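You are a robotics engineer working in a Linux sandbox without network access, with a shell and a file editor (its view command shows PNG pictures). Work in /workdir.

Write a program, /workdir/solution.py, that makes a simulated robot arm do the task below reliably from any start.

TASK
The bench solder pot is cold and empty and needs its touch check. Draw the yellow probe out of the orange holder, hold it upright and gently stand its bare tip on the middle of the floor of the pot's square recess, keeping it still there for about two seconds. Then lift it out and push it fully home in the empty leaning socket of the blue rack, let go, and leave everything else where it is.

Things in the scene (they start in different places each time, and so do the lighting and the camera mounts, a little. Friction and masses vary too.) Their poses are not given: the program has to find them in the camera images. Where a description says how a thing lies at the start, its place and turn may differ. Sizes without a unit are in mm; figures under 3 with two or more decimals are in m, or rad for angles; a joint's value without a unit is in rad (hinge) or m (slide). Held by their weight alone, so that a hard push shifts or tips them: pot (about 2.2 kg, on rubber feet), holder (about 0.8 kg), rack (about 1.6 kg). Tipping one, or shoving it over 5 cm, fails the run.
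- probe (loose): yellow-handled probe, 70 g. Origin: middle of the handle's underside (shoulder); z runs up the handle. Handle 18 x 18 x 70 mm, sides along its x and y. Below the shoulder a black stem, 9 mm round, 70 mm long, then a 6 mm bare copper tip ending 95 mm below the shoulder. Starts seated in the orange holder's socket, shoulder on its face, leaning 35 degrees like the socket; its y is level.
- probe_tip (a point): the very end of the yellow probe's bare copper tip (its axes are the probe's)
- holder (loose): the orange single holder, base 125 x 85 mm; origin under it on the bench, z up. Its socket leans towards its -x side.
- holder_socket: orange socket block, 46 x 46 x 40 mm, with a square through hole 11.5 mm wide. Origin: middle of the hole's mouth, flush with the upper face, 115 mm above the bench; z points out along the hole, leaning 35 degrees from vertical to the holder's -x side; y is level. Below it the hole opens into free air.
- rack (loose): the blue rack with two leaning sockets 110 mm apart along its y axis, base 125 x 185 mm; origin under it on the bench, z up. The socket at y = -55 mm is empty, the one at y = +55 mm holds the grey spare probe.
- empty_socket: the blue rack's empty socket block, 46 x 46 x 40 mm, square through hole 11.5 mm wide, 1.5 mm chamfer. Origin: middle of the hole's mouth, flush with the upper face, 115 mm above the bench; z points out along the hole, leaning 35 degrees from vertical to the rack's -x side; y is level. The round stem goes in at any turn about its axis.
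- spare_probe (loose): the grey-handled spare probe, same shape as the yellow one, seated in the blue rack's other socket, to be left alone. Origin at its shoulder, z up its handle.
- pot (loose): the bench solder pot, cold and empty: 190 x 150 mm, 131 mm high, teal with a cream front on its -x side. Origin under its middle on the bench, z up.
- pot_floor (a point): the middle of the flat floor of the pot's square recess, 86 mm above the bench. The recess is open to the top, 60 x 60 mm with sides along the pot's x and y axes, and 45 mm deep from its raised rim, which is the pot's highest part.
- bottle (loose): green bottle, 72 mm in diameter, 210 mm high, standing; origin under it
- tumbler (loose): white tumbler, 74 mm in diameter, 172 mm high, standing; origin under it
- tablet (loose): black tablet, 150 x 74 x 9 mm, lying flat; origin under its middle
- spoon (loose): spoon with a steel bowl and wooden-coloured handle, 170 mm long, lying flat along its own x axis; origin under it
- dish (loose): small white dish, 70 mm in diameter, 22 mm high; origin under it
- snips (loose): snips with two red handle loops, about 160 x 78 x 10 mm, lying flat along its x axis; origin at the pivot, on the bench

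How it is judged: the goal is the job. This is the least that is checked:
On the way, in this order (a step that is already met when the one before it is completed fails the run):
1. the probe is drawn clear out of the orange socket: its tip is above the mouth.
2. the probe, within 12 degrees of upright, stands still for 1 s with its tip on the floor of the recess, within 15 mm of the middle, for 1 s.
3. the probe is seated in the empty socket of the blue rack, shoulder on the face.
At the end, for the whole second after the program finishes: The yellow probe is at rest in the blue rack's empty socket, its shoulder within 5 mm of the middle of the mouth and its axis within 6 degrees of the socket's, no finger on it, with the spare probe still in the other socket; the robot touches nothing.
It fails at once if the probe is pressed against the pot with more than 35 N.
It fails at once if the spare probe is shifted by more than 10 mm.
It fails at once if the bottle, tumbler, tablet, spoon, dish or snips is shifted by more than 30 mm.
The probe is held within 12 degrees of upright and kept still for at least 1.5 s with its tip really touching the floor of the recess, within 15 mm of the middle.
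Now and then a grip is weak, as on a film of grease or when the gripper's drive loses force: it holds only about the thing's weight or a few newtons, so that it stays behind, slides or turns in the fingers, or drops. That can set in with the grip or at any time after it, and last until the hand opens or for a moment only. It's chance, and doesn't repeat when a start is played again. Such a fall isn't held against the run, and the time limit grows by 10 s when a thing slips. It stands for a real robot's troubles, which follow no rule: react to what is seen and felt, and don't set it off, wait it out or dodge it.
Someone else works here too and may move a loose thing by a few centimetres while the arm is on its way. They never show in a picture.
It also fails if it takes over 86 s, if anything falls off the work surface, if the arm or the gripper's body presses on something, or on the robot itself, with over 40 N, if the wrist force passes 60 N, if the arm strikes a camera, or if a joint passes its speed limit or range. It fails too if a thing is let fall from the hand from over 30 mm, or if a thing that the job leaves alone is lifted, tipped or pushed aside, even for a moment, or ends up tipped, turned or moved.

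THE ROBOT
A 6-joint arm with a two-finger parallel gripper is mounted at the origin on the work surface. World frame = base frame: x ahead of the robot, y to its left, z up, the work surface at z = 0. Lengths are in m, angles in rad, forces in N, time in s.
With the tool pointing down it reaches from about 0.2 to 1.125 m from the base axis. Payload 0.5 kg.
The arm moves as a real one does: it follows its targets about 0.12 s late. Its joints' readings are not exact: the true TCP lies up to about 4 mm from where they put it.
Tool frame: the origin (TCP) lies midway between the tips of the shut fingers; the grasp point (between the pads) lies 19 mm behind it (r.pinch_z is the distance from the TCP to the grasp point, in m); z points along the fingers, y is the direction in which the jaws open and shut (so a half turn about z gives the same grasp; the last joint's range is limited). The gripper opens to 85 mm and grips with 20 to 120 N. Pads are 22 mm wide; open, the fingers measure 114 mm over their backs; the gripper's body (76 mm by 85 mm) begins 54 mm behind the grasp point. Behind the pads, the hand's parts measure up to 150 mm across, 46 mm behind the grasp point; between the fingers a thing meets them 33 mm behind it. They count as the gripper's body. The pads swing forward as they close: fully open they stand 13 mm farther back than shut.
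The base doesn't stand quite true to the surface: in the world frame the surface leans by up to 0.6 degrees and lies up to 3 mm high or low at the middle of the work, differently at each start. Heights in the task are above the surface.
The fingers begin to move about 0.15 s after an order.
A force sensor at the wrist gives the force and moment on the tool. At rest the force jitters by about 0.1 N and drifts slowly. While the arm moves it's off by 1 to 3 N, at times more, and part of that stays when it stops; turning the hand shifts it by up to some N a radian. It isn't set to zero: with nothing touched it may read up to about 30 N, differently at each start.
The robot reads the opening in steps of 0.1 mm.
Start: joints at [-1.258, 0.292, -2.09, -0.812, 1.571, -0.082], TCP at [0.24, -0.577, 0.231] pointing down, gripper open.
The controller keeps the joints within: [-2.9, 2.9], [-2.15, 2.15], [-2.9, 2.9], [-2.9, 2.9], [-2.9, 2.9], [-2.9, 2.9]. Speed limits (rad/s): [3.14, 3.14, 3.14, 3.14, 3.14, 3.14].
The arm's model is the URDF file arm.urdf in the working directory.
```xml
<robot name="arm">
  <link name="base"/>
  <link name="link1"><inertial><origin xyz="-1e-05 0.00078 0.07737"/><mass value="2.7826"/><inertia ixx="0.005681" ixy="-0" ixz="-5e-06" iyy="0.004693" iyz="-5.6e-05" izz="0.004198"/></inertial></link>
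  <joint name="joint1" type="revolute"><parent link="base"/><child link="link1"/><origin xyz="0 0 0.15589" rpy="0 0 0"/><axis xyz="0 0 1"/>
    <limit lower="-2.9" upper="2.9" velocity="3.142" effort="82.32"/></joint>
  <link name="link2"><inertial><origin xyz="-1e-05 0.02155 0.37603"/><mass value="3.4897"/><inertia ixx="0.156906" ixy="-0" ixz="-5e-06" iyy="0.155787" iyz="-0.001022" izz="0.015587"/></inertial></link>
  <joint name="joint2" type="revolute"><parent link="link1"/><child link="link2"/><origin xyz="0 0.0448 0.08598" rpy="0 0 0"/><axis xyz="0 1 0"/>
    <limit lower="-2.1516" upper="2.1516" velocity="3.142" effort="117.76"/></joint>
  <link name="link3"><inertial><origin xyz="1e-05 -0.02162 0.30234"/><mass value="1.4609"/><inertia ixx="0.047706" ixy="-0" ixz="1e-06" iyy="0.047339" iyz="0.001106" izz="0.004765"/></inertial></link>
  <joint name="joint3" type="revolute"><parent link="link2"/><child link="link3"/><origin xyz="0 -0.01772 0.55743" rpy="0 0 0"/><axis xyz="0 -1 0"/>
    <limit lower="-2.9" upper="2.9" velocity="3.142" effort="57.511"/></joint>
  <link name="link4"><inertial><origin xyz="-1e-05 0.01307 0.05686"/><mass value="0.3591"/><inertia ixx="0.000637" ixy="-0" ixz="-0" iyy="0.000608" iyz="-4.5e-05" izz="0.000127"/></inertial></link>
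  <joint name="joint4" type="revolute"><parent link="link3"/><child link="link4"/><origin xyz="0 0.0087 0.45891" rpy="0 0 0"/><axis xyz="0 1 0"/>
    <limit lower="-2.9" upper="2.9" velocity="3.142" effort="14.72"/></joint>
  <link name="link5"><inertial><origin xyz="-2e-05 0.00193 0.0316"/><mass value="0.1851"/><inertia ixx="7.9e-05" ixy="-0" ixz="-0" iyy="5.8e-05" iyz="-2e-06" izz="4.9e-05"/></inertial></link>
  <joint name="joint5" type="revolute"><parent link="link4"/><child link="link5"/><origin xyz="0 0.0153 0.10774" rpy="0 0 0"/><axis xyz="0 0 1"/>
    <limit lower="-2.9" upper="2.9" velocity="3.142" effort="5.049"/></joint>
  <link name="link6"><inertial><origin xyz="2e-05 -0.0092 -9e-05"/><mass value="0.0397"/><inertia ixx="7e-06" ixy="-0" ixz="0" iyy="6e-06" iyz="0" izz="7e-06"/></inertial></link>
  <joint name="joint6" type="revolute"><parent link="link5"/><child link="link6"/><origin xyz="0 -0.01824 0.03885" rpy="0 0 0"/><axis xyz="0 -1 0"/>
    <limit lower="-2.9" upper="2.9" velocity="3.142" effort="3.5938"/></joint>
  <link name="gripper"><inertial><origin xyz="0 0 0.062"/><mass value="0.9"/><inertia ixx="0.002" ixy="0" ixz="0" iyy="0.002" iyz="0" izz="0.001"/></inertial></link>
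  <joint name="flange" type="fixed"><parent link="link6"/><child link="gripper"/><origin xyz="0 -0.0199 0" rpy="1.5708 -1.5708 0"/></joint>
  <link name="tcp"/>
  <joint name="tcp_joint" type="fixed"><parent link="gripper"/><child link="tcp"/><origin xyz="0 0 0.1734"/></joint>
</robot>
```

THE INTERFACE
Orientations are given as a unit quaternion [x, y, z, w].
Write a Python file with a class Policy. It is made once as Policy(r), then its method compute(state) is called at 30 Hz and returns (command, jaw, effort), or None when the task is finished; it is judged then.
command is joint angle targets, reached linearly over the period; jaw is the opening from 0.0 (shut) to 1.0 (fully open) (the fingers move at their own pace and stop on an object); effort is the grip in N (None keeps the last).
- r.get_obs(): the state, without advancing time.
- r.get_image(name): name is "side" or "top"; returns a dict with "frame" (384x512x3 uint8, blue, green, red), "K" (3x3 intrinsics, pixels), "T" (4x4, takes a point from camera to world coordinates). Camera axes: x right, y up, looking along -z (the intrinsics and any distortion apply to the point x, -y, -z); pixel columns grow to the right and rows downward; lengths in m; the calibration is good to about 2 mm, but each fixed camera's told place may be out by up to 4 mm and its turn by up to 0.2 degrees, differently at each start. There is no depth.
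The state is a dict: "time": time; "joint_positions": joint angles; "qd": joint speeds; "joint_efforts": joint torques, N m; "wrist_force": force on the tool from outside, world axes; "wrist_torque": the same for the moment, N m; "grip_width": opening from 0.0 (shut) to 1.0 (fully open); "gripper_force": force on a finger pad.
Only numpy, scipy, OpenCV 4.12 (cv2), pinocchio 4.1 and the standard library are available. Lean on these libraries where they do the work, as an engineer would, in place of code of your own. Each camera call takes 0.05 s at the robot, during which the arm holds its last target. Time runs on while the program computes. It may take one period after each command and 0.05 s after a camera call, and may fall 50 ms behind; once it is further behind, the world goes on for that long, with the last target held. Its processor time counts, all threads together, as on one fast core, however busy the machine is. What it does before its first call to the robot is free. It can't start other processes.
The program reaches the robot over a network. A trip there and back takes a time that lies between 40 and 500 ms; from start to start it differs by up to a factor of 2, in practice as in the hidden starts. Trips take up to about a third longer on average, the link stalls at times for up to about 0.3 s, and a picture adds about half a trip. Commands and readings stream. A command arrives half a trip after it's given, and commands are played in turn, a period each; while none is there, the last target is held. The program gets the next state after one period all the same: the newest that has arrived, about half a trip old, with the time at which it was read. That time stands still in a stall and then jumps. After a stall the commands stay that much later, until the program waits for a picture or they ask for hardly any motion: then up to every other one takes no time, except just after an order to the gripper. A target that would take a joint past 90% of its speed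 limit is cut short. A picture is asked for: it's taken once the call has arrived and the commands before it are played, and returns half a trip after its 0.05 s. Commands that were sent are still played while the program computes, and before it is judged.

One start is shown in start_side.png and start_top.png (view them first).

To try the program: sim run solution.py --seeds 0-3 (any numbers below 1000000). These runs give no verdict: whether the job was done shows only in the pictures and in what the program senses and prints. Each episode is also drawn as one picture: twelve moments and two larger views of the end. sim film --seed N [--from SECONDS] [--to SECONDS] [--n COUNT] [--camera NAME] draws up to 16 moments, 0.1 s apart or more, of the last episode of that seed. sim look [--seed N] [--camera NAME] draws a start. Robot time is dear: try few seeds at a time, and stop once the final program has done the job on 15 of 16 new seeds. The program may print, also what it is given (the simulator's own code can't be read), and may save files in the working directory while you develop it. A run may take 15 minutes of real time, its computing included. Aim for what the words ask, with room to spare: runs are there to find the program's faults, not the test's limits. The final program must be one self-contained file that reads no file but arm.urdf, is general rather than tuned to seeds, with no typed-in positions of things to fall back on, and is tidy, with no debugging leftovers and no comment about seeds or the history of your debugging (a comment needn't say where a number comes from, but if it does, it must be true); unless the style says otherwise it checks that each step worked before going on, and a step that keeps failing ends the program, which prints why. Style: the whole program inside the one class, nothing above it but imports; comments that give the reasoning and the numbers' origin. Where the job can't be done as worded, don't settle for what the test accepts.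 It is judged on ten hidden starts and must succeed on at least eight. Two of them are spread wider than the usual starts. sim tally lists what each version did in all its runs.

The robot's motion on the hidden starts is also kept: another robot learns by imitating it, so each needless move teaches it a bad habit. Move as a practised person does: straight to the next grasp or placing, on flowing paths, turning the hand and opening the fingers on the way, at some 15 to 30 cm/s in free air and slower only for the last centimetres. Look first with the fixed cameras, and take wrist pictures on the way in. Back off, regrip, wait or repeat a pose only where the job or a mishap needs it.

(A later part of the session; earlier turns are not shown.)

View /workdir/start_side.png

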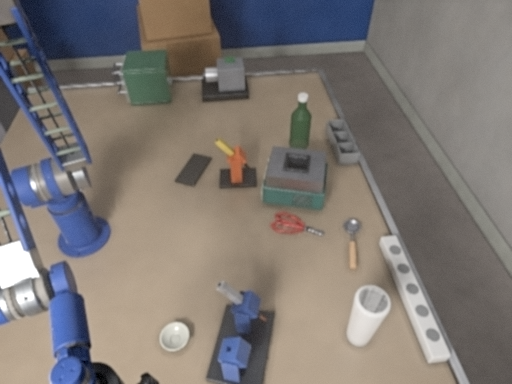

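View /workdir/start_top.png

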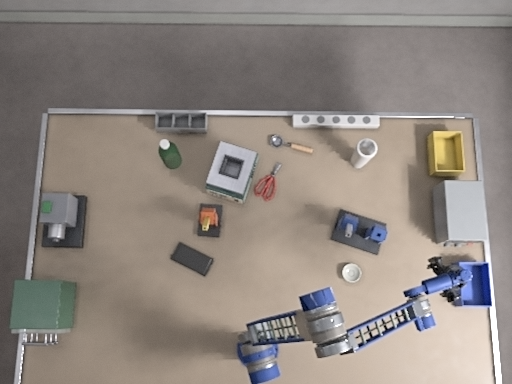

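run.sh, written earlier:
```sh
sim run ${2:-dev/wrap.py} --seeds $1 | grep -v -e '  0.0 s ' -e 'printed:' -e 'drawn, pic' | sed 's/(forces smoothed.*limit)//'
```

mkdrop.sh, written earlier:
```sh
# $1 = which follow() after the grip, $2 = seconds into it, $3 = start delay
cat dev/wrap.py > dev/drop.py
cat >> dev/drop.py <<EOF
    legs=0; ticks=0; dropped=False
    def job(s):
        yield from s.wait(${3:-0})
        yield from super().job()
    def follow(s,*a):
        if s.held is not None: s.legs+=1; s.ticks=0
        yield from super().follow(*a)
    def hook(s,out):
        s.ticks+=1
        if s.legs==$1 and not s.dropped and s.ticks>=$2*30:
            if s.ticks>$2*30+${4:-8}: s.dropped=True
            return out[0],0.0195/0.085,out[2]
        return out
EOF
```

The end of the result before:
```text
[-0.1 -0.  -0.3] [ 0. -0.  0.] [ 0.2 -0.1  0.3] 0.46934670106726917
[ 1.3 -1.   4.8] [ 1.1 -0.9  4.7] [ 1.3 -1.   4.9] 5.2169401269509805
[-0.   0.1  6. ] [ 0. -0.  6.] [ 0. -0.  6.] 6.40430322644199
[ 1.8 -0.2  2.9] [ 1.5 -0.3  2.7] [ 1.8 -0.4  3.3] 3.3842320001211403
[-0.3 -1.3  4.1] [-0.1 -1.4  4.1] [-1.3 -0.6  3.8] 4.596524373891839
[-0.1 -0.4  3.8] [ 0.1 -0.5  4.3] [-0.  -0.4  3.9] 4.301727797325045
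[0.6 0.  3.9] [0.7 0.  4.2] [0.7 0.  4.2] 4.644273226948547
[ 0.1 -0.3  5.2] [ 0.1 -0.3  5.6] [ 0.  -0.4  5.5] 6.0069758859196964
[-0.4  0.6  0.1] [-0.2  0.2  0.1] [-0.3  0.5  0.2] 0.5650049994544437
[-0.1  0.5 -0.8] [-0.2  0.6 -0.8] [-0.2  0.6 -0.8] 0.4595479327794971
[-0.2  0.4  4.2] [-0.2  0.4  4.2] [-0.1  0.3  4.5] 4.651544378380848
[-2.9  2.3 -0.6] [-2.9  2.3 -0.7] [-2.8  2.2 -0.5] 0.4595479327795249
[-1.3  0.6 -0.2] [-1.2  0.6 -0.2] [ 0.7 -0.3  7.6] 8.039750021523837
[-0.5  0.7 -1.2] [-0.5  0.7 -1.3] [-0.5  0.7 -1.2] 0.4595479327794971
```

```bash
cd /workdir && cat -n solution.py | sed -n 1,420p
```

```bash
cd /workdir && cat -n solution.py | sed -n 420,800p
```

```bash
cd /workdir && cat -n solution.py | sed -n 800,1250p
```

```bash
cd /workdir && cat /tmp/s.py; cat dev/ed.py dev/wrap.py dev/run.sh dev/mkdrop.sh; ls logs data; sim tally
```

```text
     1	import cv2
     2	import numpy as np
     3	import pinocchio as pin
     4	from scipy.interpolate import BPoly
     5	
     6	
     7	class Policy:
     8	    """Touch check of the solder pot: draw the probe, stand it in the pot, seat it in the rack.
     9	
    10	    A pixel covers 3 to 4 mm, and cameras and arm are each a few mm out, while the socket takes
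    11	    the tip only within 4.25 mm (2.75 of play, 1.5 of chamfer). So things are measured by fitting
    12	    rendered box models to both pictures, and before each placing the held probe is measured in
    13	    the same pictures as its target, which cancels the camera's and the arm's errors. Contacts
    14	    are made by feel. The job is a generator that yields once per control period.
    15	
    16	    Poses are 4x4 matrices in metres; shapes are written in mm.
    17	    """
    18	
    19	    class Mishap(Exception):
    20	        """A step didn't work; the job takes stock and tries again."""
    21	
    22	    DT = 1 / 30
    23	    UP = np.array([0.0, 0.0, 1.0])
    24	    ATTEMPTS = 7
    25	
    26	    # From the task's description.
    27	    LEAN = np.radians(35)
    28	    TIP = 0.095            # shoulder to tip
    29	    STEP = 0.025           # tip to where the thicker stem begins
    30	    HANDLE = 0.070
    31	    FLOOR, RIM = 0.086, 0.131
    32	    PALM = 0.033           # grasp point to palm
    33	    STROKE = 0.085
    34	    LIMITS = np.array([2.9, 2.15, 2.9, 2.9, 2.9, 2.9]) - 0.1    # the controller's, less a reserve
    35	
    36	    # Measured by fitting the models to pictures.
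    37	    MOUTH_X = -0.012       # a socket's mouth from the middle of its base plate
    38	    SAG = np.radians(3.6)  # a seated probe droops by its play, 2.5 mm over the 40 mm hole
    39	    BLUR = {"side": 0.95, "top": 0.75}  # pixels
    40	
    41	    # Share of a disagreement in x and y between the cameras that is laid on the top one. The
    42	    # side camera is nearer, but it looks along y and so mistakes errors of height for y.
    43	    TOP_BLAME = np.array([0.55, 0.42])
    44	    OVERSAMPLE = 4
    45	    FIRM = 10
    46	    ROB = 40
    47	    # Blue, green and red as shares of the bench's, from fits.
    48	    KNOWN_COLOURS = {"probestem": (0.4, 0.35, 0.32), "probetip": (0.65, 0.72, 1.0)}
    49	
    50	    GRASP_Z = 0.046        # leaves 9 mm to the palm, which backs the probe up if the grip yields
    51	    JAW_OPEN = 0.050
    52	    GRIP = 60.0
    53	    CRUISE, ACCEL = 0.28, 0.8
    54	
    55	    # Stand-offs for the last pictures: as late as can be, as things are moved while the arm comes
    56	    # near, yet clear of a socket's leaning face that has come 3 cm closer. The pot's rim is level.
    57	    HOVER = 0.025
    58	    OVER_RACK = TIP + HOVER
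    59	    OVER_POT = RIM - FLOOR + 0.015
    60	
    61	    def __init__(self, r):
    62	        cv2.setNumThreads(1)
    63	        self.r = r
    64	        self.arm = pin.buildModelFromUrdf("arm.urdf")
    65	        self.data = self.arm.createData()
    66	        self.tcp = self.arm.getFrameId("tcp")
    67	        self.make_shapes()
    68	        self.make_marks()
    69	        self.at = {}          # pose of each thing
    70	        self.split = {}       # where the side camera sees a thing, less where the top one does
    71	        self.grasped = None   # the probe's pose in the tool frame, as it was grasped
    72	        self.held = None      # the same as last seen, or None while it isn't in the hand
    73	        self.old_lines = {}
    74	        self.jaw = self.STROKE
    75	        self.state = self.q = self.tare = self.eyes = None
    76	        self.forces = []
    77	        self.stale = 0
    78	        self.steps = self.job()
    79	
    80	    def compute(self, state):
    81	        if self.state is None:
    82	            self.q = np.array(state["joint_positions"])
    83	        fresh = self.state is None or state["time"] > self.state["time"]
    84	        self.stale = 0 if fresh else self.stale + 1
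    85	        if fresh:
    86	            self.forces = self.forces[-5:] + [np.array(state["wrist_force"])]
    87	        self.state = state
    88	        try:
    89	            next(self.steps)
    90	        except StopIteration:
    91	            return None
    92	        return self.q, self.jaw / self.STROKE, self.GRIP
    93	
    94	    def say(self, text):
    95	        print(f"{self.state['time']:5.1f} s  {text}")
    96	
    97	    # ------------------------------------------------------------------ the job
    98	
    99	    def job(self):
   100	        touched, lost = False, False
   101	        for _ in range(self.ATTEMPTS):
   102	            try:
   103	                if not self.at:
   104	                    self.survey()
   105	                if self.held is None:
   106	                    probe = (yield from self.hunt()) if lost else self.seated("holder")
   107	                    if touched and self.is_home(probe):
   108	                        yield from self.slide(self.fk(self.q) @ self.along(-0.05), self.CRUISE)
   109	                        self.say("done: the probe has slid home in the rack")
   110	                        return
   111	                    just_seen, lost = lost, True
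   112	                    yield from self.pick(probe, just_seen)
   113	                if not touched:
   114	                    yield from self.touch_pot()
   115	                    touched = True
   116	                yield from self.stow()
   117	                self.say("done: the probe is home in the rack")
   118	                return
   119	            except self.Mishap as mishap:
   120	                self.say(f"mishap: {mishap}")
   121	                why = mishap
   122	        self.say(f"giving up after {self.ATTEMPTS} attempts: {why}")
   123	
   124	    def survey(self):
   125	        views = self.look()
   126	        found = {name: self.search(views, name) for name in self.marks}
   127	        for name in ("holder", "rack", "pot"):
   128	            if found[name][1] < 0.45:
   129	                raise self.Mishap(f"the {name} is not to be seen")
   130	        self.at = {name: T for name, (T, score) in found.items() if score >= 0.45}
   131	        for name in ("pot", "holder", "rack"):
   132	            self.measure(views, name, self.at[name])
   133	            self.say(f"{name} at {self.describe(self.at[name])}")
   134	
   135	    def pick(self, probe, just_seen):
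   136	        """Grasp the probe. Unless it was `just_seen`, stop short of it to see if the holder was moved."""
   137	        grasp = self.plan_grasp(probe)
   138	        run_in = self.HANDLE - self.GRASP_Z + self.r.pinch_z
   139	        self.jaw = self.JAW_OPEN
   140	        if not just_seen:
   141	            hand = probe @ grasp @ self.along(-run_in - self.HOVER)
   142	            yield from self.travel(hand, -hand[:3, 2])
   143	            views = yield from self.pause_and_look()
   144	            if not self.relocate(views, "holder"):
   145	                raise self.Mishap("the holder is not to be seen")
   146	            probe = self.seated("holder")
   147	            if self.score(self.trued(views, "holder"), self.handle_marks, probe[None]).max() < 0.5:
   148	                raise self.Mishap("the probe is not in the holder")
   149	        hand = probe @ grasp
   150	        if grasp[2, 2] > -0.999 and not self.socket_around(probe)[0]:
   151	            # The heights are too unsure for 4 mm under the fingertips: feel for the support, and
   152	            # leave room for the pads, which swing forward as they close.
   153	            yield from self.travel(hand @ self.along(-0.03), -hand[:3, 2], run_in=0.02)
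   154	            depth, blocked = yield from self.feed(hand, hand[:3, 2], [(-0.01, 1, 0.012)], 0.014)
   155	            if blocked:
   156	                yield from self.slide(self.shifted(hand @ self.along(depth), 0.005 * self.UP))
   157	        else:
   158	            yield from self.travel(hand, -hand[:3, 2], run_in, 0.012 if just_seen else -1)
   159	        yield from self.close()
   160	        self.held = self.grasped = np.linalg.inv(grasp)
   161	        self.say(f"gripped at {self.width() * 1000:.1f} mm")
   162	
   163	    def close(self, centre=True):
   164	        """Close without a knock; with `centre`, the handle may draw the hand to its middle."""
   165	        for tick in range(60):
   166	            self.jaw = max(0.0, self.jaw - 0.055 * self.DT)
   167	            if tick == 10 and centre:
   168	                self.zero_force()
   169	            if tick > 10 and centre:
   170	                hand = self.fk(self.q)
   171	                self.command(self.shifted(hand, self.give_way(hand[:3, 2])))
   172	            yield
   173	            if self.jaw == 0 and tick > 12 and (not self.grip_is_weak() or tick > 45):
   174	                break
   175	        if not 0.014 < self.width() < 0.027:    # the handle is 18 mm across, 25 over its corners
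   176	            raise self.Mishap(f"the fingers closed to {self.width() * 1000:.0f} mm")
   177	
   178	    def regrip(self, hand):
   179	        """Open on a probe that is supported, go to `hand` and close on it again."""
   180	        held, self.held, self.jaw = self.held, None, 0.030
   181	        yield from self.slide(hand)
   182	        yield from self.wait(0.2)
   183	        yield from self.close(centre=False)
   184	        self.held = held
   185	
   186	    def touch_pot(self):
   187	        hand, _ = yield from self.hover("pot", self.standing, self.OVER_POT)
   188	        # The floor's height is good to about 5 mm. Creeping at 5 mm/s, with 0.3 s of delay and the
   189	        # arm's 4 to 6 N/mm (both measured), keeps the force under 10 N.
   190	        gates, reach = [(-0.005, 1, 0.005)], self.palm_gap() + 0.014
   191	        for _ in range(3):
   192	            depth, blocked = yield from self.feed(hand, -self.UP, gates, reach)
   193	            if not blocked or depth < -0.02:
   194	                raise self.Mishap(f"no floor where expected (stopped {depth * 1000:+.0f} mm past it)")
   195	            # The two seconds of standing pay for a check of the pot and a fresh look at the rack.
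   196	            until = self.state["time"] + 1.9
   197	            views = self.look()
   198	            for name in ("pot", "rack"):
   199	                self.relocate(views, name, views_are_poor=True)
   200	            tip = self.apply(views[-1]["hand"] @ self.held, -self.TIP * self.UP)
   201	            off = np.linalg.norm(tip[:2] - self.at["pot"][:2, 3])
   202	            if off > 0.010:
   203	                raise self.Mishap(f"the tip stands {off * 1000:.0f} mm from the middle of the floor")
   204	            while self.state["time"] < until and self.force()[2] > 1.0:
   205	                yield
   206	                self.check_grip()
   207	            if self.grip_is_weak():
   208	                # Lifted now, it would stay behind and topple. Pressed on, it slides up to the palm,
   209	                # which pins it against the floor while the fingers take a fresh hold.
   210	                self.say("the grip went weak; gripping afresh")
   211	                yield from self.feed(hand, -self.UP, gates, depth + self.palm_gap() + 0.003, least=5.0)
   212	                yield from self.regrip(self.fk(self.q))
   213	            elif self.force()[2] > 1.0:
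   214	                self.say(f"stood on the floor with {self.force()[2]:.1f} N, {depth * 1000:+.1f} mm deeper than expected")
   215	                return
   216	        raise self.Mishap("the tip keeps losing the floor")
   217	
   218	    def stow(self):
   219	        # Should the tip miss, the later tries aim around the measured place.
   220	        for aim in ((0, 0), (0, 0), (0, 4), (0, -4), (4, 0), (-4, 0)):
   221	            def home():
   222	                return self.socket("rack") @ self.pose(np.r_[aim, 0] / 1000)
   223	
   224	            hand, axis = yield from self.hover("rack", home, self.OVER_RACK)
   225	            # It creeps where the tip, the stem and the shoulder meet the mouth; the shoulder slowest,
   226	            # as the rack was seen to slide under less than 9 N.
   227	            gates = [(-self.TIP - 0.002, -self.TIP + 0.002, 0.010),
   228	                     (self.STEP - self.TIP - 0.001, self.STEP - self.TIP + 0.001, 0.014), (-0.002, 1, 0.005)]
   229	            depth, blocked = yield from self.feed(hand, -axis, gates, self.palm_gap() + 0.008)
   230	            if depth > -0.008:
   231	                break
   232	            self.say(f"blocked {-depth * 1000:.0f} mm short of home")
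   233	        else:
   234	            raise self.Mishap("the probe won't go into the socket")
   235	        self.say(f"pushed home with {self.force() @ axis:.1f} N, {depth * 1000:+.1f} mm deeper than expected")
   236	
   237	        self.held = None
   238	        self.jaw = self.JAW_OPEN
   239	        for _ in range(45):
   240	            yield
   241	            if self.width() > 0.028:
   242	                break
   243	        hand = self.fk(self.q)
   244	        yield from self.slide(hand @ self.along(-0.075), self.CRUISE)
   245	        views = yield from self.pause_and_look()
   246	        self.relocate(views, "rack")
   247	        probe = self.find_probe(views)
   248	        if probe is None or not self.is_home(probe):
   249	            raise self.Mishap("the probe isn't seated after letting go")
   250	
   251	    def hover(self, name, target, height):
   252	        """Bring the probe `height` above its pose `target()` on a thing, and measure both there.
   253	
   254	        Returns the hand's pose that puts the probe on the target, and the target's axis.
   255	        """
   256	        for _ in range(4):
   257	            roll = self.plan_roll(name, target(), height)
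   258	            probe = target() @ roll @ self.along(height)
   259	            yield from self.travel(probe @ np.linalg.inv(self.held), probe[:3, 2])
   260	            views = yield from self.pause_and_look()
   261	            if not self.relocate(views, name):
   262	                raise self.Mishap(f"the {name} is not to be seen")
   263	            seen = self.measure_held(views, name)
   264	            error = np.linalg.inv(target() @ roll) @ seen
   265	            tip = self.apply(error, -self.TIP * self.UP) + self.TIP * self.UP
   266	            tilt = np.degrees(np.arccos(min(1.0, error[2, 2])))
   267	            self.say(f"over the {name}: tip off by {np.round((tip - height * self.UP) * 1000, 1)} mm, "
   268	                     f"{tilt:.1f} deg")
   269	            # A sidestep is taken on the way in, but after turning the hand it pays to look again.
   270	            if np.linalg.norm(tip[:2]) < 0.045 and tilt < 7 and tip[2] > height - 0.009:
   271	                return target() @ roll @ np.linalg.inv(self.held), target()[:3, 2]
   272	        raise self.Mishap(f"the probe won't stay lined up over the {name}")
   273	
   274	    def hunt(self):
   275	        """Find a probe that got away, moving the arm out of the cameras' way if need be."""
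   276	        self.jaw = self.JAW_OPEN
   277	        yield from self.wait(0.6)    # a fall from 0.25 m and its bounces
   278	        here = self.fk(self.q)
   279	        azimuth = np.arctan2(here[1, 3], here[0, 3])
   280	        away = -0.6 if azimuth > 0 else 0.6
   281	        for swing in (None, 0.0, away, -away):
   282	            if swing is not None:
   283	                aside = self.pose(turn=(azimuth + swing) * self.UP) @ self.pose((0.33, 0, 0.3), (0, np.pi - 0.3, 0))
   284	                options = [aside, aside @ self.pose(turn=np.pi * self.UP)]
   285	                yield from self.travel(min(options, key=lambda T: self.effort(self.reach(T))), self.UP)
   286	            views = yield from self.pause_and_look()
   287	            for name in self.split:
   288	                self.relocate(views, name, views_are_poor=True)
   289	            probe = self.find_probe(views)
   290	            if probe is None:
   291	                continue
   292	            clear = self.in_sight(views[-1]["q"], probe, np.arange(-0.09, 0.14, 0.02))
   293	            if self.socket_around(probe)[0] or clear.all() or swing and clear[1]:
   294	                self.say(f"probe found at {self.describe(probe)}")
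   295	                return probe
   296	        raise self.Mishap("the probe is not to be seen")
   297	
   298	    # ------------------------------------------------------------------ where things belong
   299	
   300	    def socket(self, name):
   301	        y = -0.055 if name == "rack" else 0.0
   302	        return self.at[name] @ self.mouth(y)
   303	
   304	    def mouth(self, y):
   305	        return self.pose((self.MOUTH_X, y, 0.115), (0, -self.LEAN, 0))
   306	
   307	    def droop(self):
   308	        """A seated probe in its socket's frame: tipped about the middle of the hole."""
   309	        return self.pose((0, 0, -0.02), (0, -self.SAG, 0)) @ self.along(0.0205)
   310	
   311	    def seated(self, name):
   312	        return self.socket(name) @ self.droop()
   313	
   314	    def standing(self):
   315	        """The probe upright in the pot, turned halfway between holder and rack to save a detour."""
   316	        yaw = (self.yaw(self.at["holder"]) + self.yaw(self.at["rack"])) / 2
   317	        return self.pose(self.at["pot"][:3, 3] + (self.FLOOR + self.TIP) * self.UP, yaw * self.UP)
   318	
   319	    def socket_around(self, probe):
   320	        """The name of the socket that the probe sticks in, and how far it is from home."""
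   321	        for name in ("holder", "rack"):
   322	            local = np.linalg.inv(self.socket(name)) @ probe
   323	            out = local[2, 3]
   324	            if local[2, 2] > 0.95 and -0.015 < out < self.TIP + 0.004:
   325	                if np.linalg.norm(local[:2, 3] - local[:2, 2] * out) < 0.010:
   326	                    return name, out
   327	        return None, None
   328	
   329	    def is_home(self, probe):
   330	        name, out = self.socket_around(probe)
   331	        return name == "rack" and out < 0.005
   332	
   333	    def palm_gap(self):
   334	        """How far the held probe could slide back before the palm, or else the fingertips, stop it."""
   335	        top = self.apply(self.held, self.HANDLE * self.UP)[2]
   336	        return float(np.clip(top + self.r.pinch_z + self.PALM, 0.0, 0.03))
   337	
   338	    # ------------------------------------------------------------------ planning
   339	
   340	    def plan_grasp(self, probe):
   341	        """The tool's pose in the probe's frame, tilted from end-on towards the probe's upper side.
   342	
   343	        End-on is best, as the palm backs the probe up and the cameras see it. The tilt is the least
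   344	        that leaves hand and arm room, here as well as at the pot and the rack.
   345	        """
   346	        name, out = self.socket_around(probe)
   347	        later = [(self.socket("rack"), self.OVER_RACK), (self.standing(), self.OVER_POT)]
   348	        for margin in (0.002, -0.004, -0.012):
   349	            for tilt in np.radians([0, 15, 30, 45, 60, 75, 90, 105]):
   350	                # On a lying probe the pads' lowest corner (they are 22 mm wide) goes 5 mm below the axis.
   351	                rise = max(0, self.r.pinch_z * np.sin(tilt) + 0.011 * abs(np.cos(tilt)) - 0.005)
   352	                rise *= tilt > 0 and not name
   353	                for roll in np.radians([0] if name else [0, 20, -20, 45, -45]):
   354	                    grasps = [self.pose(turn=roll * self.UP)
   355	                              @ self.pose((rise, 0, self.GRASP_Z), (0, np.pi + tilt, 0))
   356	                              @ self.pose(self.r.pinch_z * self.UP, flip * self.UP) for flip in (0, np.pi)]
   357	                    for grasp in sorted(grasps, key=lambda G: self.effort(self.reach(probe @ G))):
   358	                        hands = [probe @ grasp, probe @ grasp @ self.along(-0.07)]
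   359	                        if hands[0][2, 2] > -0.6:    # a flatter hand would brush the bench's clutter
   360	                            continue
   361	                        if name:
   362	                            hands.append(probe @ self.along(self.TIP + 0.03 - out) @ grasp)
   363	                        if all(self.is_free(hand, margin) for hand in hands) and all(
   364	                                next(self.free_rolls(target, height, grasp, 40 if name else 180), None) is not None
   365	                                for target, height in later):
   366	                            return grasp
   367	        raise self.Mishap("there is no room to grasp the probe")
   368	
   369	    def free_rolls(self, target, height, grasp, most=180):
   370	        """The turns of the probe about its axis, least first, that free the arm at and above the target."""
   371	        for degrees in sorted(range(-most, most + 1, 20), key=abs):
   372	            roll = self.pose(turn=np.radians(degrees) * self.UP)
   373	            if all(self.is_free(target @ roll @ self.along(z) @ grasp, -0.004) for z in (height, 0)):
   374	                yield roll
   375	
   376	    def plan_roll(self, name, target, height):
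   377	        """The round stem goes in at any turn: take a small one that leaves it in the cameras' sight."""
   378	        grasp = np.linalg.inv(self.held)
   379	        worth = (1.5, 1.0 if name == "rack" else 0.0)    # an upright hand always blocks the top view
   380	
   381	        def cost(roll):
   382	            probe = target @ roll @ self.along(height)
   383	            return abs(self.yaw(roll)) / np.pi - self.in_sight(self.reach(probe @ grasp), probe, (-0.075, -0.03)) @ worth
   384	
   385	        roll = min(self.free_rolls(target, height, grasp), key=cost, default=None)
   386	        if roll is None:
   387	            raise self.Mishap(f"no pose of the arm reaches the {name}")
   388	        return roll
   389	
   390	    def in_sight(self, q, probe, heights):
   391	        """For each camera, whether the arm leaves these points on the probe's axis in sight."""
   392	        balls, joints = self.hand_balls(), self.joints(q)
   393	        balls = balls[balls[:, 2] < -0.06]
   394	        links = [np.c_[np.linspace(a, b, 9), np.full(9, radius)]
   395	                 for a, b, radius in zip(joints, joints[1:], (0.085, 0.055, 0.035, 0.035))]
   396	        balls = np.vstack([np.c_[self.apply(self.fk(q), balls[:, :3]), balls[:, 3]], *links])
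   397	        clear = np.ones(len(self.eyes), bool)
   398	        for point in self.apply(probe, np.outer(heights, self.UP)):
   399	            for k, eye in enumerate(self.eyes):
   400	                sight, to_balls = (eye - point) / np.linalg.norm(eye - point), balls[:, :3] - point
   401	                misses = np.linalg.norm(to_balls - np.outer(np.maximum(to_balls @ sight, 0), sight), axis=1)
   402	                clear[k] &= np.all(misses > balls[:, 3])
   403	        return clear
   404	
   405	    def reach(self, hand):
   406	        """Joint angles for a pose, elbow up and wrist unflipped as at the start, or None."""
   407	        seed = np.array([np.arctan2(hand[1, 3], hand[0, 3]), 0.3, -1.9, -0.9, np.pi / 2, 0.0])
   408	        first = self.fk(seed)
   409	        seed[5] = pin.log3(first[:3, :3].T @ hand[:3, :3])[2]
   410	        q = self.ik(hand, seed, 30)
   411	        q[5] = (q[5] + np.pi) % (2 * np.pi) - np.pi
   412	        return q if self.is_good(q, hand) else None
   413	
   414	    def is_good(self, q, hand, slack=0.0):
   415	        """Whether the joints give the pose, within their ranges and clear of the singular ones."""
   416	        return (abs(self.fk(q) - hand).max() < 1e-4 and np.all(abs(q) < self.LIMITS + slack)
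   417	                and q[2] < -0.2 and np.sin(q[4]) > 0.3 - slack)
   418	
   419	    def effort(self, q):
   420	        return np.inf if q is None else np.linalg.norm(q - self.q)
```

```text
   420	        return np.inf if q is None else np.linalg.norm(q - self.q)
   421	
   422	    def is_free(self, hand, margin):
   423	        q = self.reach(hand)
   424	        if q is None:
   425	            return False
   426	        balls = self.hand_balls()
   427	        return min(self.clearance(self.apply(hand, balls[:, :3]), balls[:, 3]).min(), self.wrist_room(q)) > margin
   428	
   429	    def wrist_room(self, q):
   430	        j3, j4, j5, j6 = self.joints(q)[1:]
   431	        return self.clearance(np.array([(j3 + 3 * j4) / 4, j4, j5, j6]), np.array([0.05, 0.065, 0.045, 0.045])).min()
   432	
   433	    def hand_balls(self):
   434	        """Balls (x, y, z, radius) in the tool frame that stand for the hand."""
   435	        y = (self.JAW_OPEN if self.held is None else 0.018) * 500
   436	        half = [(9, y + 5, -2, 2), (-9, y + 5, -2, 2), (0, y + 7, -20, 11), (0, y + 14, -42, 15),
   437	                (0, 57, -68, 19), (29, 15, -82, 12), (-29, 15, -82, 12), (0, 5, -112, 40), (0, 5, -150, 40)]
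   438	        return np.vstack([half, np.multiply(half, (1, -1, 1, 1))]) / 1000
   439	
   440	    def clearance(self, centres, radii):
   441	        """Each ball's distance from the bench and from the things on it."""
   442	        # The robot's base and shoulder count as a post 0.17 m across and 0.3 m high.
   443	        gaps = [centres[..., 2], np.maximum(np.hypot(centres[..., 0], centres[..., 1]) - 0.085, centres[..., 2] - 0.3)]
   444	        for name, T in self.at.items():
   445	            local = (centres - T[:3, 3]) @ T[:3, :3]
   446	            for x, y, half_x, half_y, top in np.array(self.bulk[name]) / 1000:
   447	                beyond = np.stack([abs(local[..., 0] - x) - half_x, abs(local[..., 1] - y) - half_y,
   448	                                   local[..., 2] - top], -1)
   449	                gaps.append(np.linalg.norm(np.maximum(beyond, 0), axis=-1) + np.minimum(beyond.max(-1), 0))
   450	        return np.min(gaps, axis=0) - radii
   451	
   452	    def way_out(self):
   453	        """Poses and speeds that take the hand straight clear of where it is, and their direction."""
   454	        hand = self.fk(self.q)
   455	        if self.held is None:
   456	            low = self.clearance(hand[:3, 3], 0.0) < 0.04
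   457	            return ([(hand @ self.along(-0.05), 0.15)], -hand[:3, 2]) if low else ([], self.UP)
   458	        probe = hand @ self.held
   459	        name, out = self.socket_around(probe)
   460	        if name:
   461	            # Take the droop out over the first 30 mm, which centres the stem in its play, and go
   462	            # on 25 mm farther than needed, in case the probe slides in the fingers.
   463	            axis = self.socket(name)[:3, 2]
   464	            turn = self.pose(turn=np.cross(probe[:3, 2], axis))
   465	            pivot = self.pose(probe[:3, 3] - (out + 0.008) * probe[:3, 2])
   466	            true = pivot @ turn @ np.linalg.inv(pivot) @ hand
   467	            rest = self.TIP + 0.025 - out
   468	            return [(self.shifted(true, axis * rest / 4), 0.06), (self.shifted(true, axis * rest), 0.16)], axis
   469	        tip = self.apply(probe, -self.TIP * self.UP)
   470	        if self.clearance(tip, 0.0) > 0.01 and tip[2] > 0.1:
   471	            return [], probe[:3, 2] if probe[2, 2] > 0.5 else self.UP
   472	        rise = max(self.RIM + 0.015 - tip[2], 0.02)
   473	        return [(self.shifted(hand, rise * self.UP), 0.18)], self.UP
   474	
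   475	    def travel(self, goal, side, run_in=0.0, margin=0.012):
   476	        """One flowing move: straight out, an arch just high enough, and in to `goal` from `side`."""
   477	        legs, out = self.way_out() if margin > 0 else ([], None)
   478	        hands, speeds = [self.fk(self.q)], [self.CRUISE]
   479	        for hand, speed in legs:
   480	            self.extend(hands, speeds, self.line(hands[-1], hand), speed)
   481	        entry = self.shifted(goal, side * run_in)
   482	        self.extend(hands, speeds, self.arch(hands[-1], out, entry, side, margin), self.CRUISE)
   483	        if run_in:
   484	            self.extend(hands, speeds, self.line(entry, goal), 0.12)
   485	        in_socket = self.held is not None and self.socket_around(hands[0] @ self.held)[0]
   486	        yield from self.follow(hands, speeds, out if in_socket else None)
   487	
   488	    def slide(self, goal, speed=0.1):
   489	        hands = [self.fk(self.q)]
   490	        hands += self.line(hands[0], goal)
   491	        yield from self.follow(hands, [speed] * len(hands))
   492	
   493	    @staticmethod
   494	    def extend(hands, speeds, more, speed):
   495	        hands += more
   496	        speeds += [speed] * len(more)
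   497	
   498	    def line(self, a, b):
   499	        return [self.blend(a, b, u) for u in np.linspace(0, 1, 16)[1:]]
   500	
   501	    def arch(self, a, out, b, side, margin):
   502	        """A Bezier curve for the probe's tip, or the empty hand's, from pose a to pose b."""
   503	        balls, point = self.hand_balls(), np.zeros(3)
   504	        if self.held is not None:
   505	            stem = self.apply(self.held, np.outer([-self.TIP, -0.06, -0.025, 0.01], self.UP))
   506	            balls, point = np.vstack([balls, np.c_[stem, [0.003, 0.005, 0.005, 0.012]]]), stem[0]
   507	        # Turning as the joints would between the two ends keeps the wrist inside its range.
   508	        q_a, q_b = self.ik(a, self.q, 30), self.reach(b)
   509	        if q_b is None:
   510	            raise self.Mishap("the goal is out of reach")
   511	        u = np.linspace(0, 1, 61)[1:]
   512	        turns = np.array([self.fk(q_a + (q_b - q_a) * w)[:3, :3] for w in self.ease(u)])
   513	        p, q = self.apply(a, point), self.apply(b, point)
   514	        span = np.linalg.norm(q - p)
   515	        p1 = p + (-side if out is None else out) * min(0.04, span / 4)
   516	        q1 = q + side * min(0.04, span / 4)
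   517	        outward = (p + q) * (1, 1, 0) / np.linalg.norm((p + q)[:2])
   518	        hands = np.tile(np.eye(4), (len(u), 1, 1))
   519	        hands[:, :3, :3] = turns
   520	        # The arch rises to clear things, and bows outward if the arm would have to fold too far.
   521	        # Mid-way it leaves extra room, if it can, for things that were moved or a probe that slid.
   522	        detours = sorted(self.grid(np.arange(0, 0.3, 0.015), np.arange(0, 0.3, 0.04)), key=sum)
   523	        for room in (margin + min(0.025, span / 6) * np.sin(np.pi * u), min(margin, 0.002)):
   524	            for lift, bow in detours:
   525	                inner = [p1 + (q1 - p1) * w + lift * self.UP + bow * outward for w in (0.2, 0.8)]
   526	                curve = BPoly(np.array([p, p1, *inner, q1, q])[:, None], [0, 1])(u)
   527	                hands[:, :3, 3] = curve - turns @ point
   528	                centres = hands[:, None, :3, 3] + balls[:, :3] @ turns.transpose(0, 2, 1)
   529	                gaps = self.clearance(centres, balls[:, 3]).min(1)
   530	                # Near its ends the path can't have more room than the ends themselves.
   531	                possible = np.minimum(gaps[0] + 0.3 * u ** 2, gaps[-1] + 0.3 * (1 - u) ** 2) - 0.004
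   532	                if np.all(gaps > np.minimum(room, possible)) and self.arm_can_follow(hands, q_a):
   533	                    return list(hands)
   534	        raise self.Mishap("there is no free path")
   535	
   536	    def arm_can_follow(self, hands, q):
   537	        room = min(self.wrist_room(q), 0) - 0.012
   538	        for hand in hands[2::3]:
   539	            before, q = q, self.ik(hand, q)
   540	            if not self.is_good(q, hand, 0.05) or abs(q - before).max() > 0.7 or self.wrist_room(q) < room:
   541	                return False
   542	        return True
   543	
   544	    # ------------------------------------------------------------------ moving and feeling
   545	
   546	    def follow(self, hands, speeds, guide=None):
   547	        """Run along poses from rest to rest; at first give way sideways to a `guide` axis."""
   548	        path = [self.q]
   549	        for hand in hands[1:]:
   550	            path.append(self.ik(hand, path[-1]))
   551	        path, places = np.array(path), np.array(hands)[:, :3, 3]
   552	        if np.any(abs(path) > self.LIMITS + 0.09):
   553	            raise self.Mishap("the path leaves the joints' range")
   554	        # A radian of a joint counts as at least 0.22 m, which keeps it under half its speed limit.
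   555	        moves = np.diff(places, axis=0)
   556	        steps = np.maximum(np.linalg.norm(moves, axis=1), 0.22 * abs(np.diff(path, axis=0)).max(1)) + 1e-6
   557	        bend = np.linalg.norm(np.diff(moves / steps[:, None], axis=0), axis=1) * 2 / (steps[1:] + steps[:-1])
   558	        v = np.r_[0, np.minimum(speeds[1:-1], np.sqrt(1.2 / (bend + 1e-6))), 0]
   559	        for i in range(1, len(v)):
   560	            v[i] = min(v[i], np.sqrt(v[i - 1] ** 2 + 2 * self.ACCEL * steps[i - 1]))
   561	        for i in range(len(v) - 2, -1, -1):
   562	            v[i] = min(v[i], np.sqrt(v[i + 1] ** 2 + 2 * self.ACCEL * steps[i]))
   563	        times, s = np.r_[0, np.cumsum(2 * steps / (v[1:] + v[:-1]))], np.r_[0, np.cumsum(steps)]
   564	        ticks = np.interp(np.arange(-4, times[-1] / self.DT + 6) * self.DT, times, s)
   565	        ticks = np.convolve(ticks, np.ones(5) / 5, "valid")[1:]    # rounds off the acceleration
   566	
   567	        offset, trail = np.zeros(3), [self.q]
   568	        level = np.mean(self.forces, axis=0)
   569	        for done in ticks:
   570	            if guide is not None and done < 0.06:
   571	                offset += self.give_way(guide)
   572	            hand = self.fk(np.array([np.interp(done, s, joint) for joint in path.T]))
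   573	            self.command(self.shifted(hand, offset * (1 - self.ease((done - 0.12) / 0.1))))
   574	            trail.append(self.q)
   575	            yield
   576	            if guide is not None and done < 0.05 and self.grip_is_weak():
   577	                yield from self.regrip(hands[0])
   578	                raise self.Mishap("the grip went weak; the probe was put back and gripped afresh")
   579	            self.check_grip()
   580	            # The reading wanders by several N in motion, so only a quick rise counts as a bump.
   581	            level += 0.04 * (self.forces[-1] - level)
   582	            if np.linalg.norm(np.mean(self.forces[-3:], axis=0) - level) > 14:
   583	                for self.q in trail[::-1][:24]:
   584	                    yield
   585	                raise self.Mishap("bumped into something")
   586	
   587	    def feed(self, goal, axis, gates, reach, least=2.0):
   588	        """Advance along `axis` through the hand's pose `goal` until something resists with `least` N.
   589	
   590	        Depths count from the goal. `gates` are stretches (from, to, speed) where contact is to be
   591	        expected and the hand creeps; the last one lasts up to `reach`. On contact the target just
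   592	        stops: the joints stick over some 3 mm, so easing off would only make the force hunt, and the
   593	        creep's speed sets the force instead. Returns the depth and whether it was blocked.
   594	        """
   595	        def depth_of(hand):
   596	            return (hand[:3, 3] - goal[:3, 3]) @ axis
   597	
   598	        start = self.fk(self.q)
   599	        s = s0 = depth_of(start)
   600	        start = self.shifted(start, -axis * s0)
   601	        lining_up = np.clip(gates[0][0] - 0.004 - s0, 0.0, 0.028)
   602	        sideways = np.linalg.norm(start[:3, 3] - goal[:3, 3])
   603	        offset, v, pressed = np.zeros(3), 0.0, 0
   604	        for tick in range(600):
   605	            depth = depth_of(self.fk(self.state["joint_positions"]))
   606	            if tick <= 5 and lining_up:
   607	                self.zero_force()    # these readings date from before the arm began to move
   608	            resistance = -self.force() @ axis
   609	            # The noise grows with speed: about 0.3 N at a creep and 1 N at 5 cm/s.
   610	            if tick > 5 and resistance > 1.3 + 40 * v:
   611	                pressed, v = pressed + (not self.stale), 0.0
   612	                s = min(s, depth + 0.003)    # drop the lead that the delay has built up
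   613	                if pressed > 11 and resistance > least:    # the delay is over and it hasn't given way
   614	                    return depth, True
   615	                if pressed > 11:
   616	                    s += 0.004 * self.DT
   617	            else:
   618	                pressed = 0
   619	                self.tare = self.tare - 0.05 * resistance * axis    # follows the sensor's drift
   620	                # The target slows for a gate ahead, and speeds up when the hand itself is through.
   621	                limit = min(creep + 5 * max(first - s, depth - last, 0) for first, last, creep in gates)
   622	                if s - s0 < lining_up:
   623	                    limit = min(limit, 0.07 * lining_up / (sideways + 1e-6))
   624	                v = min(limit, 0.13, v + 0.5 * self.DT)
   625	                # In a stall of the link the target mustn't run on into a contact.
   626	                if v > 0.02 or (self.stale < 3 and s - depth < 0.004 + 0.4 * v):
   627	                    s += v * self.DT
   628	            if depth > reach:
   629	                return depth, False
   630	            if len(gates) > 1 and gates[0][0] < depth < gates[-1][0]:
   631	                offset += self.give_way(axis)
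   632	            lined_up = self.ease((s - s0) / lining_up) if lining_up else 0.0
   633	            self.command(self.shifted(self.blend(start, goal, lined_up), axis * s + offset))
   634	            yield
   635	            self.check_grip()
   636	        return depth, False
   637	
   638	    def give_way(self, axis):
   639	        """This period's sidestep from a force across `axis`.
   640	
   641	        0.7 mm/s per N is stable with 0.3 s of delay and the 2 N/mm measured sideways.
   642	        """
   643	        force = self.force()
   644	        force = force - axis * (force @ axis)
   645	        size = np.linalg.norm(force)
   646	        if self.stale or size < 1.0:
   647	            return np.zeros(3)
   648	        return force / size * min(size - 1.0, 8.0) * 0.0007 * self.DT
   649	
   650	    def zero_force(self):
   651	        self.tare = np.mean(self.forces[-4:], axis=0)
   652	
   653	    def force(self):
   654	        return np.mean(self.forces[-2:], axis=0) - self.tare
   655	
   656	    def width(self):
   657	        return self.state["grip_width"] * self.STROKE
   658	
   659	    def grip_is_weak(self):
   660	        return self.state["gripper_force"] < self.GRIP / 4
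   661	
   662	    def check_grip(self):
   663	        if self.held is not None and self.width() < 0.012:
   664	            self.held = None
   665	            raise self.Mishap("the probe slipped out of the fingers")
   666	
   667	    def wait(self, seconds):
   668	        for _ in range(round(seconds / self.DT)):
   669	            yield
   670	
   671	    def command(self, hand):
   672	        self.q = self.ik(hand, self.q)
   673	
   674	    # ------------------------------------------------------------------ kinematics
   675	
   676	    def fk(self, q):
   677	        pin.framesForwardKinematics(self.arm, self.data, np.asarray(q))
   678	        return self.data.oMf[self.tcp].homogeneous.copy()
   679	
   680	    def joints(self, q):
   681	        """Where joints 2 to 6 are."""
   682	        self.fk(q)
   683	        return np.array([self.data.oMi[i].translation for i in range(2, 7)])
   684	
   685	    def ik(self, hand, q, iterations=8):
   686	        for _ in range(iterations):
   687	            now = self.fk(q)
   688	            error = np.r_[hand[:3, 3] - now[:3, 3], pin.log3(hand[:3, :3] @ now[:3, :3].T)]
   689	            if abs(error).max() < 1e-6:
   690	                break
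   691	            J = pin.computeFrameJacobian(self.arm, self.data, q, self.tcp, pin.LOCAL_WORLD_ALIGNED)
   692	            step = np.linalg.solve(J.T @ J + 1e-6 * np.eye(6), J.T @ error)
   693	            q = q + step / max(1.0, abs(step).max() / 0.3)
   694	        return q.copy()
   695	
   696	    @staticmethod
   697	    def pose(place=(0, 0, 0), turn=(0, 0, 0)):
   698	        T = np.eye(4)
   699	        T[:3, :3], T[:3, 3] = pin.exp3(np.array(turn, float)), place
   700	        return T
   701	
   702	    def along(self, z):
   703	        return self.pose((0, 0, z))
   704	
   705	    def shifted(self, T, shift):
   706	        return self.pose(shift) @ T
   707	
   708	    def blend(self, a, b, u):
   709	        T = self.pose(turn=u * pin.log3(b[:3, :3] @ a[:3, :3].T)) @ a
   710	        T[:3, 3] = a[:3, 3] + u * (b[:3, 3] - a[:3, 3])
   711	        return T
   712	
   713	    @staticmethod
   714	    def ease(u):
   715	        u = np.clip(u, 0, 1)
   716	        return u * u * (3 - 2 * u)
   717	
   718	    @staticmethod
   719	    def apply(T, points):
   720	        return points @ T[:3, :3].T + T[:3, 3]
   721	
   722	    @staticmethod
   723	    def yaw(T):
   724	        return np.arctan2(T[1, 0], T[0, 0])
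   725	
   726	    def describe(self, T):
   727	        return f"{np.round(T[:3, 3] * 1000, 1)} mm, turned {np.degrees(self.yaw(T)):.1f} deg"
   728	
   729	    # ------------------------------------------------------------------ shapes
   730	
   731	    # A shape is a list of facets (name, points): four corners, and a fifth point by whose distance
   732	    # the facet is sorted for painting. Facets of one name share a colour, which is fitted to the
   733	    # picture; those named "" only hide what is behind them.
   734	
   735	    @staticmethod
   736	    def box(name, centre, size, anchor=None):
   737	        facets = []
   738	        for k in range(3):
   739	            for s in (1, -1):
   740	                corners = np.roll([[s, -1, -s], [s, 1, -s], [s, 1, s], [s, -1, s]], k, 1) * np.array(size) / 2
   741	                points = np.vstack([corners + centre, centre if anchor is None else anchor])
   742	                facets.append((name and f"{name}{k}{s}", points / 1000))
   743	        return facets
   744	
   745	    def patch(self, name, z, side):
   746	        return self.box(name, (0, 0, z), (side, side, 0.1))[4:5]
   747	
   748	    @staticmethod
   749	    def rod(name, a, b, diameter):
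   750	        """A round bar, as a star of planes through its axis."""
   751	        a, b = np.array(a, float), np.array(b, float)
   752	        across = np.linalg.svd((b - a)[None])[2][1:] * diameter / 2
   753	        spokes = [across.T @ (np.cos(t), np.sin(t)) for t in np.arange(8) * np.pi / 4]
   754	        return [(name, np.array([a + d, b + d, b - d, a - d, (a + b) / 2]) / 1000) for d in spokes]
   755	
   756	    def put(self, T, shape, hide=False):
   757	        return [("" if hide else name, self.apply(T, points)) for name, points in shape]
   758	
   759	    def make_shapes(self):
   760	        """Sizes that the task doesn't give were measured by fitting these shapes to pictures."""
   761	        def probe(name, hidden):
   762	            return (self.box(name + "handle", (0, 0, 35), (18, 18, 70)) + self.patch(name + "dot", 70, 5.2)
   763	                    + self.rod(name + "stem", (0, 0, -70), (0, 0, -hidden), 8.5)
   764	                    + self.rod(name + "tip", (0, 0, -95), (0, 0, -70), 5.5))
   765	
   766	        def stand(name, y, filled):
   767	            inside = self.put(self.droop(), probe(name, 40)) if filled else self.patch(name + "hole", 0, 10.5)
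   768	            shape = self.put(self.mouth(y / 1000), self.box(name + "block", (0, 0, -20), (46, 46, 40)) + inside)
   769	            for post_y in (y - 25.2, y + 25.2):
   770	                shape += self.box(f"{name}post{post_y}", (-3.8, post_y, 57), (35, 5.5, 93), (-0.5, post_y, 98.6))
   771	            return shape
   772	
   773	        def plate(width):
   774	            return self.box("plate", (0, 0, 5.25), (125, width, 10.5), (0, 0, -500))
   775	
   776	        self.shapes = {
   777	            "probe": probe("probe", 0),
   778	            "handle": probe("probe", 0)[:7],
   779	            "holder": plate(85) + stand("own", 0, True),
   780	            "empty holder": plate(85) + stand("own", 0, False),
   781	            "rack": plate(185) + stand("spare", 55, True) + stand("empty", -55, False),
   782	            "pot": (self.box("body", (0, 0, 45), (185, 145.5, 74), (0, 0, -200))
   783	                    + self.box("top", (0, 0, 103.4), (168, 141, 42.8), (0, 0, 0))
   784	                    + self.box("rim", (0, 0, 127.9), (76.5, 76.5, 6.2), (0, 0, 100))
   785	                    + self.patch("recess", 131, 60)),
   786	            "bottle": self.rod("", (0, 0, 0), (0, 0, 190), 72),
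   787	            "tumbler": self.rod("", (0, 0, 0), (0, 0, 172), 74),
   788	        }
   789	        # For path planning, boxes standing on the bench: x, y, half sizes and height.
   790	        self.bulk = {
   791	            "holder": [(0, 0, 63, 43, 11), (-12, 0, 19, 28, 112), (12, 0, 18, 28, 128)],
   792	            "rack": [(0, 0, 63, 93, 11), (-12, 0, 19, 83, 112), (12, 0, 18, 83, 128), (-36, 55, 28, 10, 177)],
   793	            "pot": [(0, 0, 95, 75, 131)],
   794	            "bottle": [(0, 0, 36, 36, 210)],
   795	            "tumbler": [(0, 0, 37, 37, 172)],
   796	        }
   797	
   798	    def arm_shape(self, q):
   799	        """A generous outline of the arm down to the gripper's body, which hides what is behind."""
   800	        hand = self.fk(q)
```

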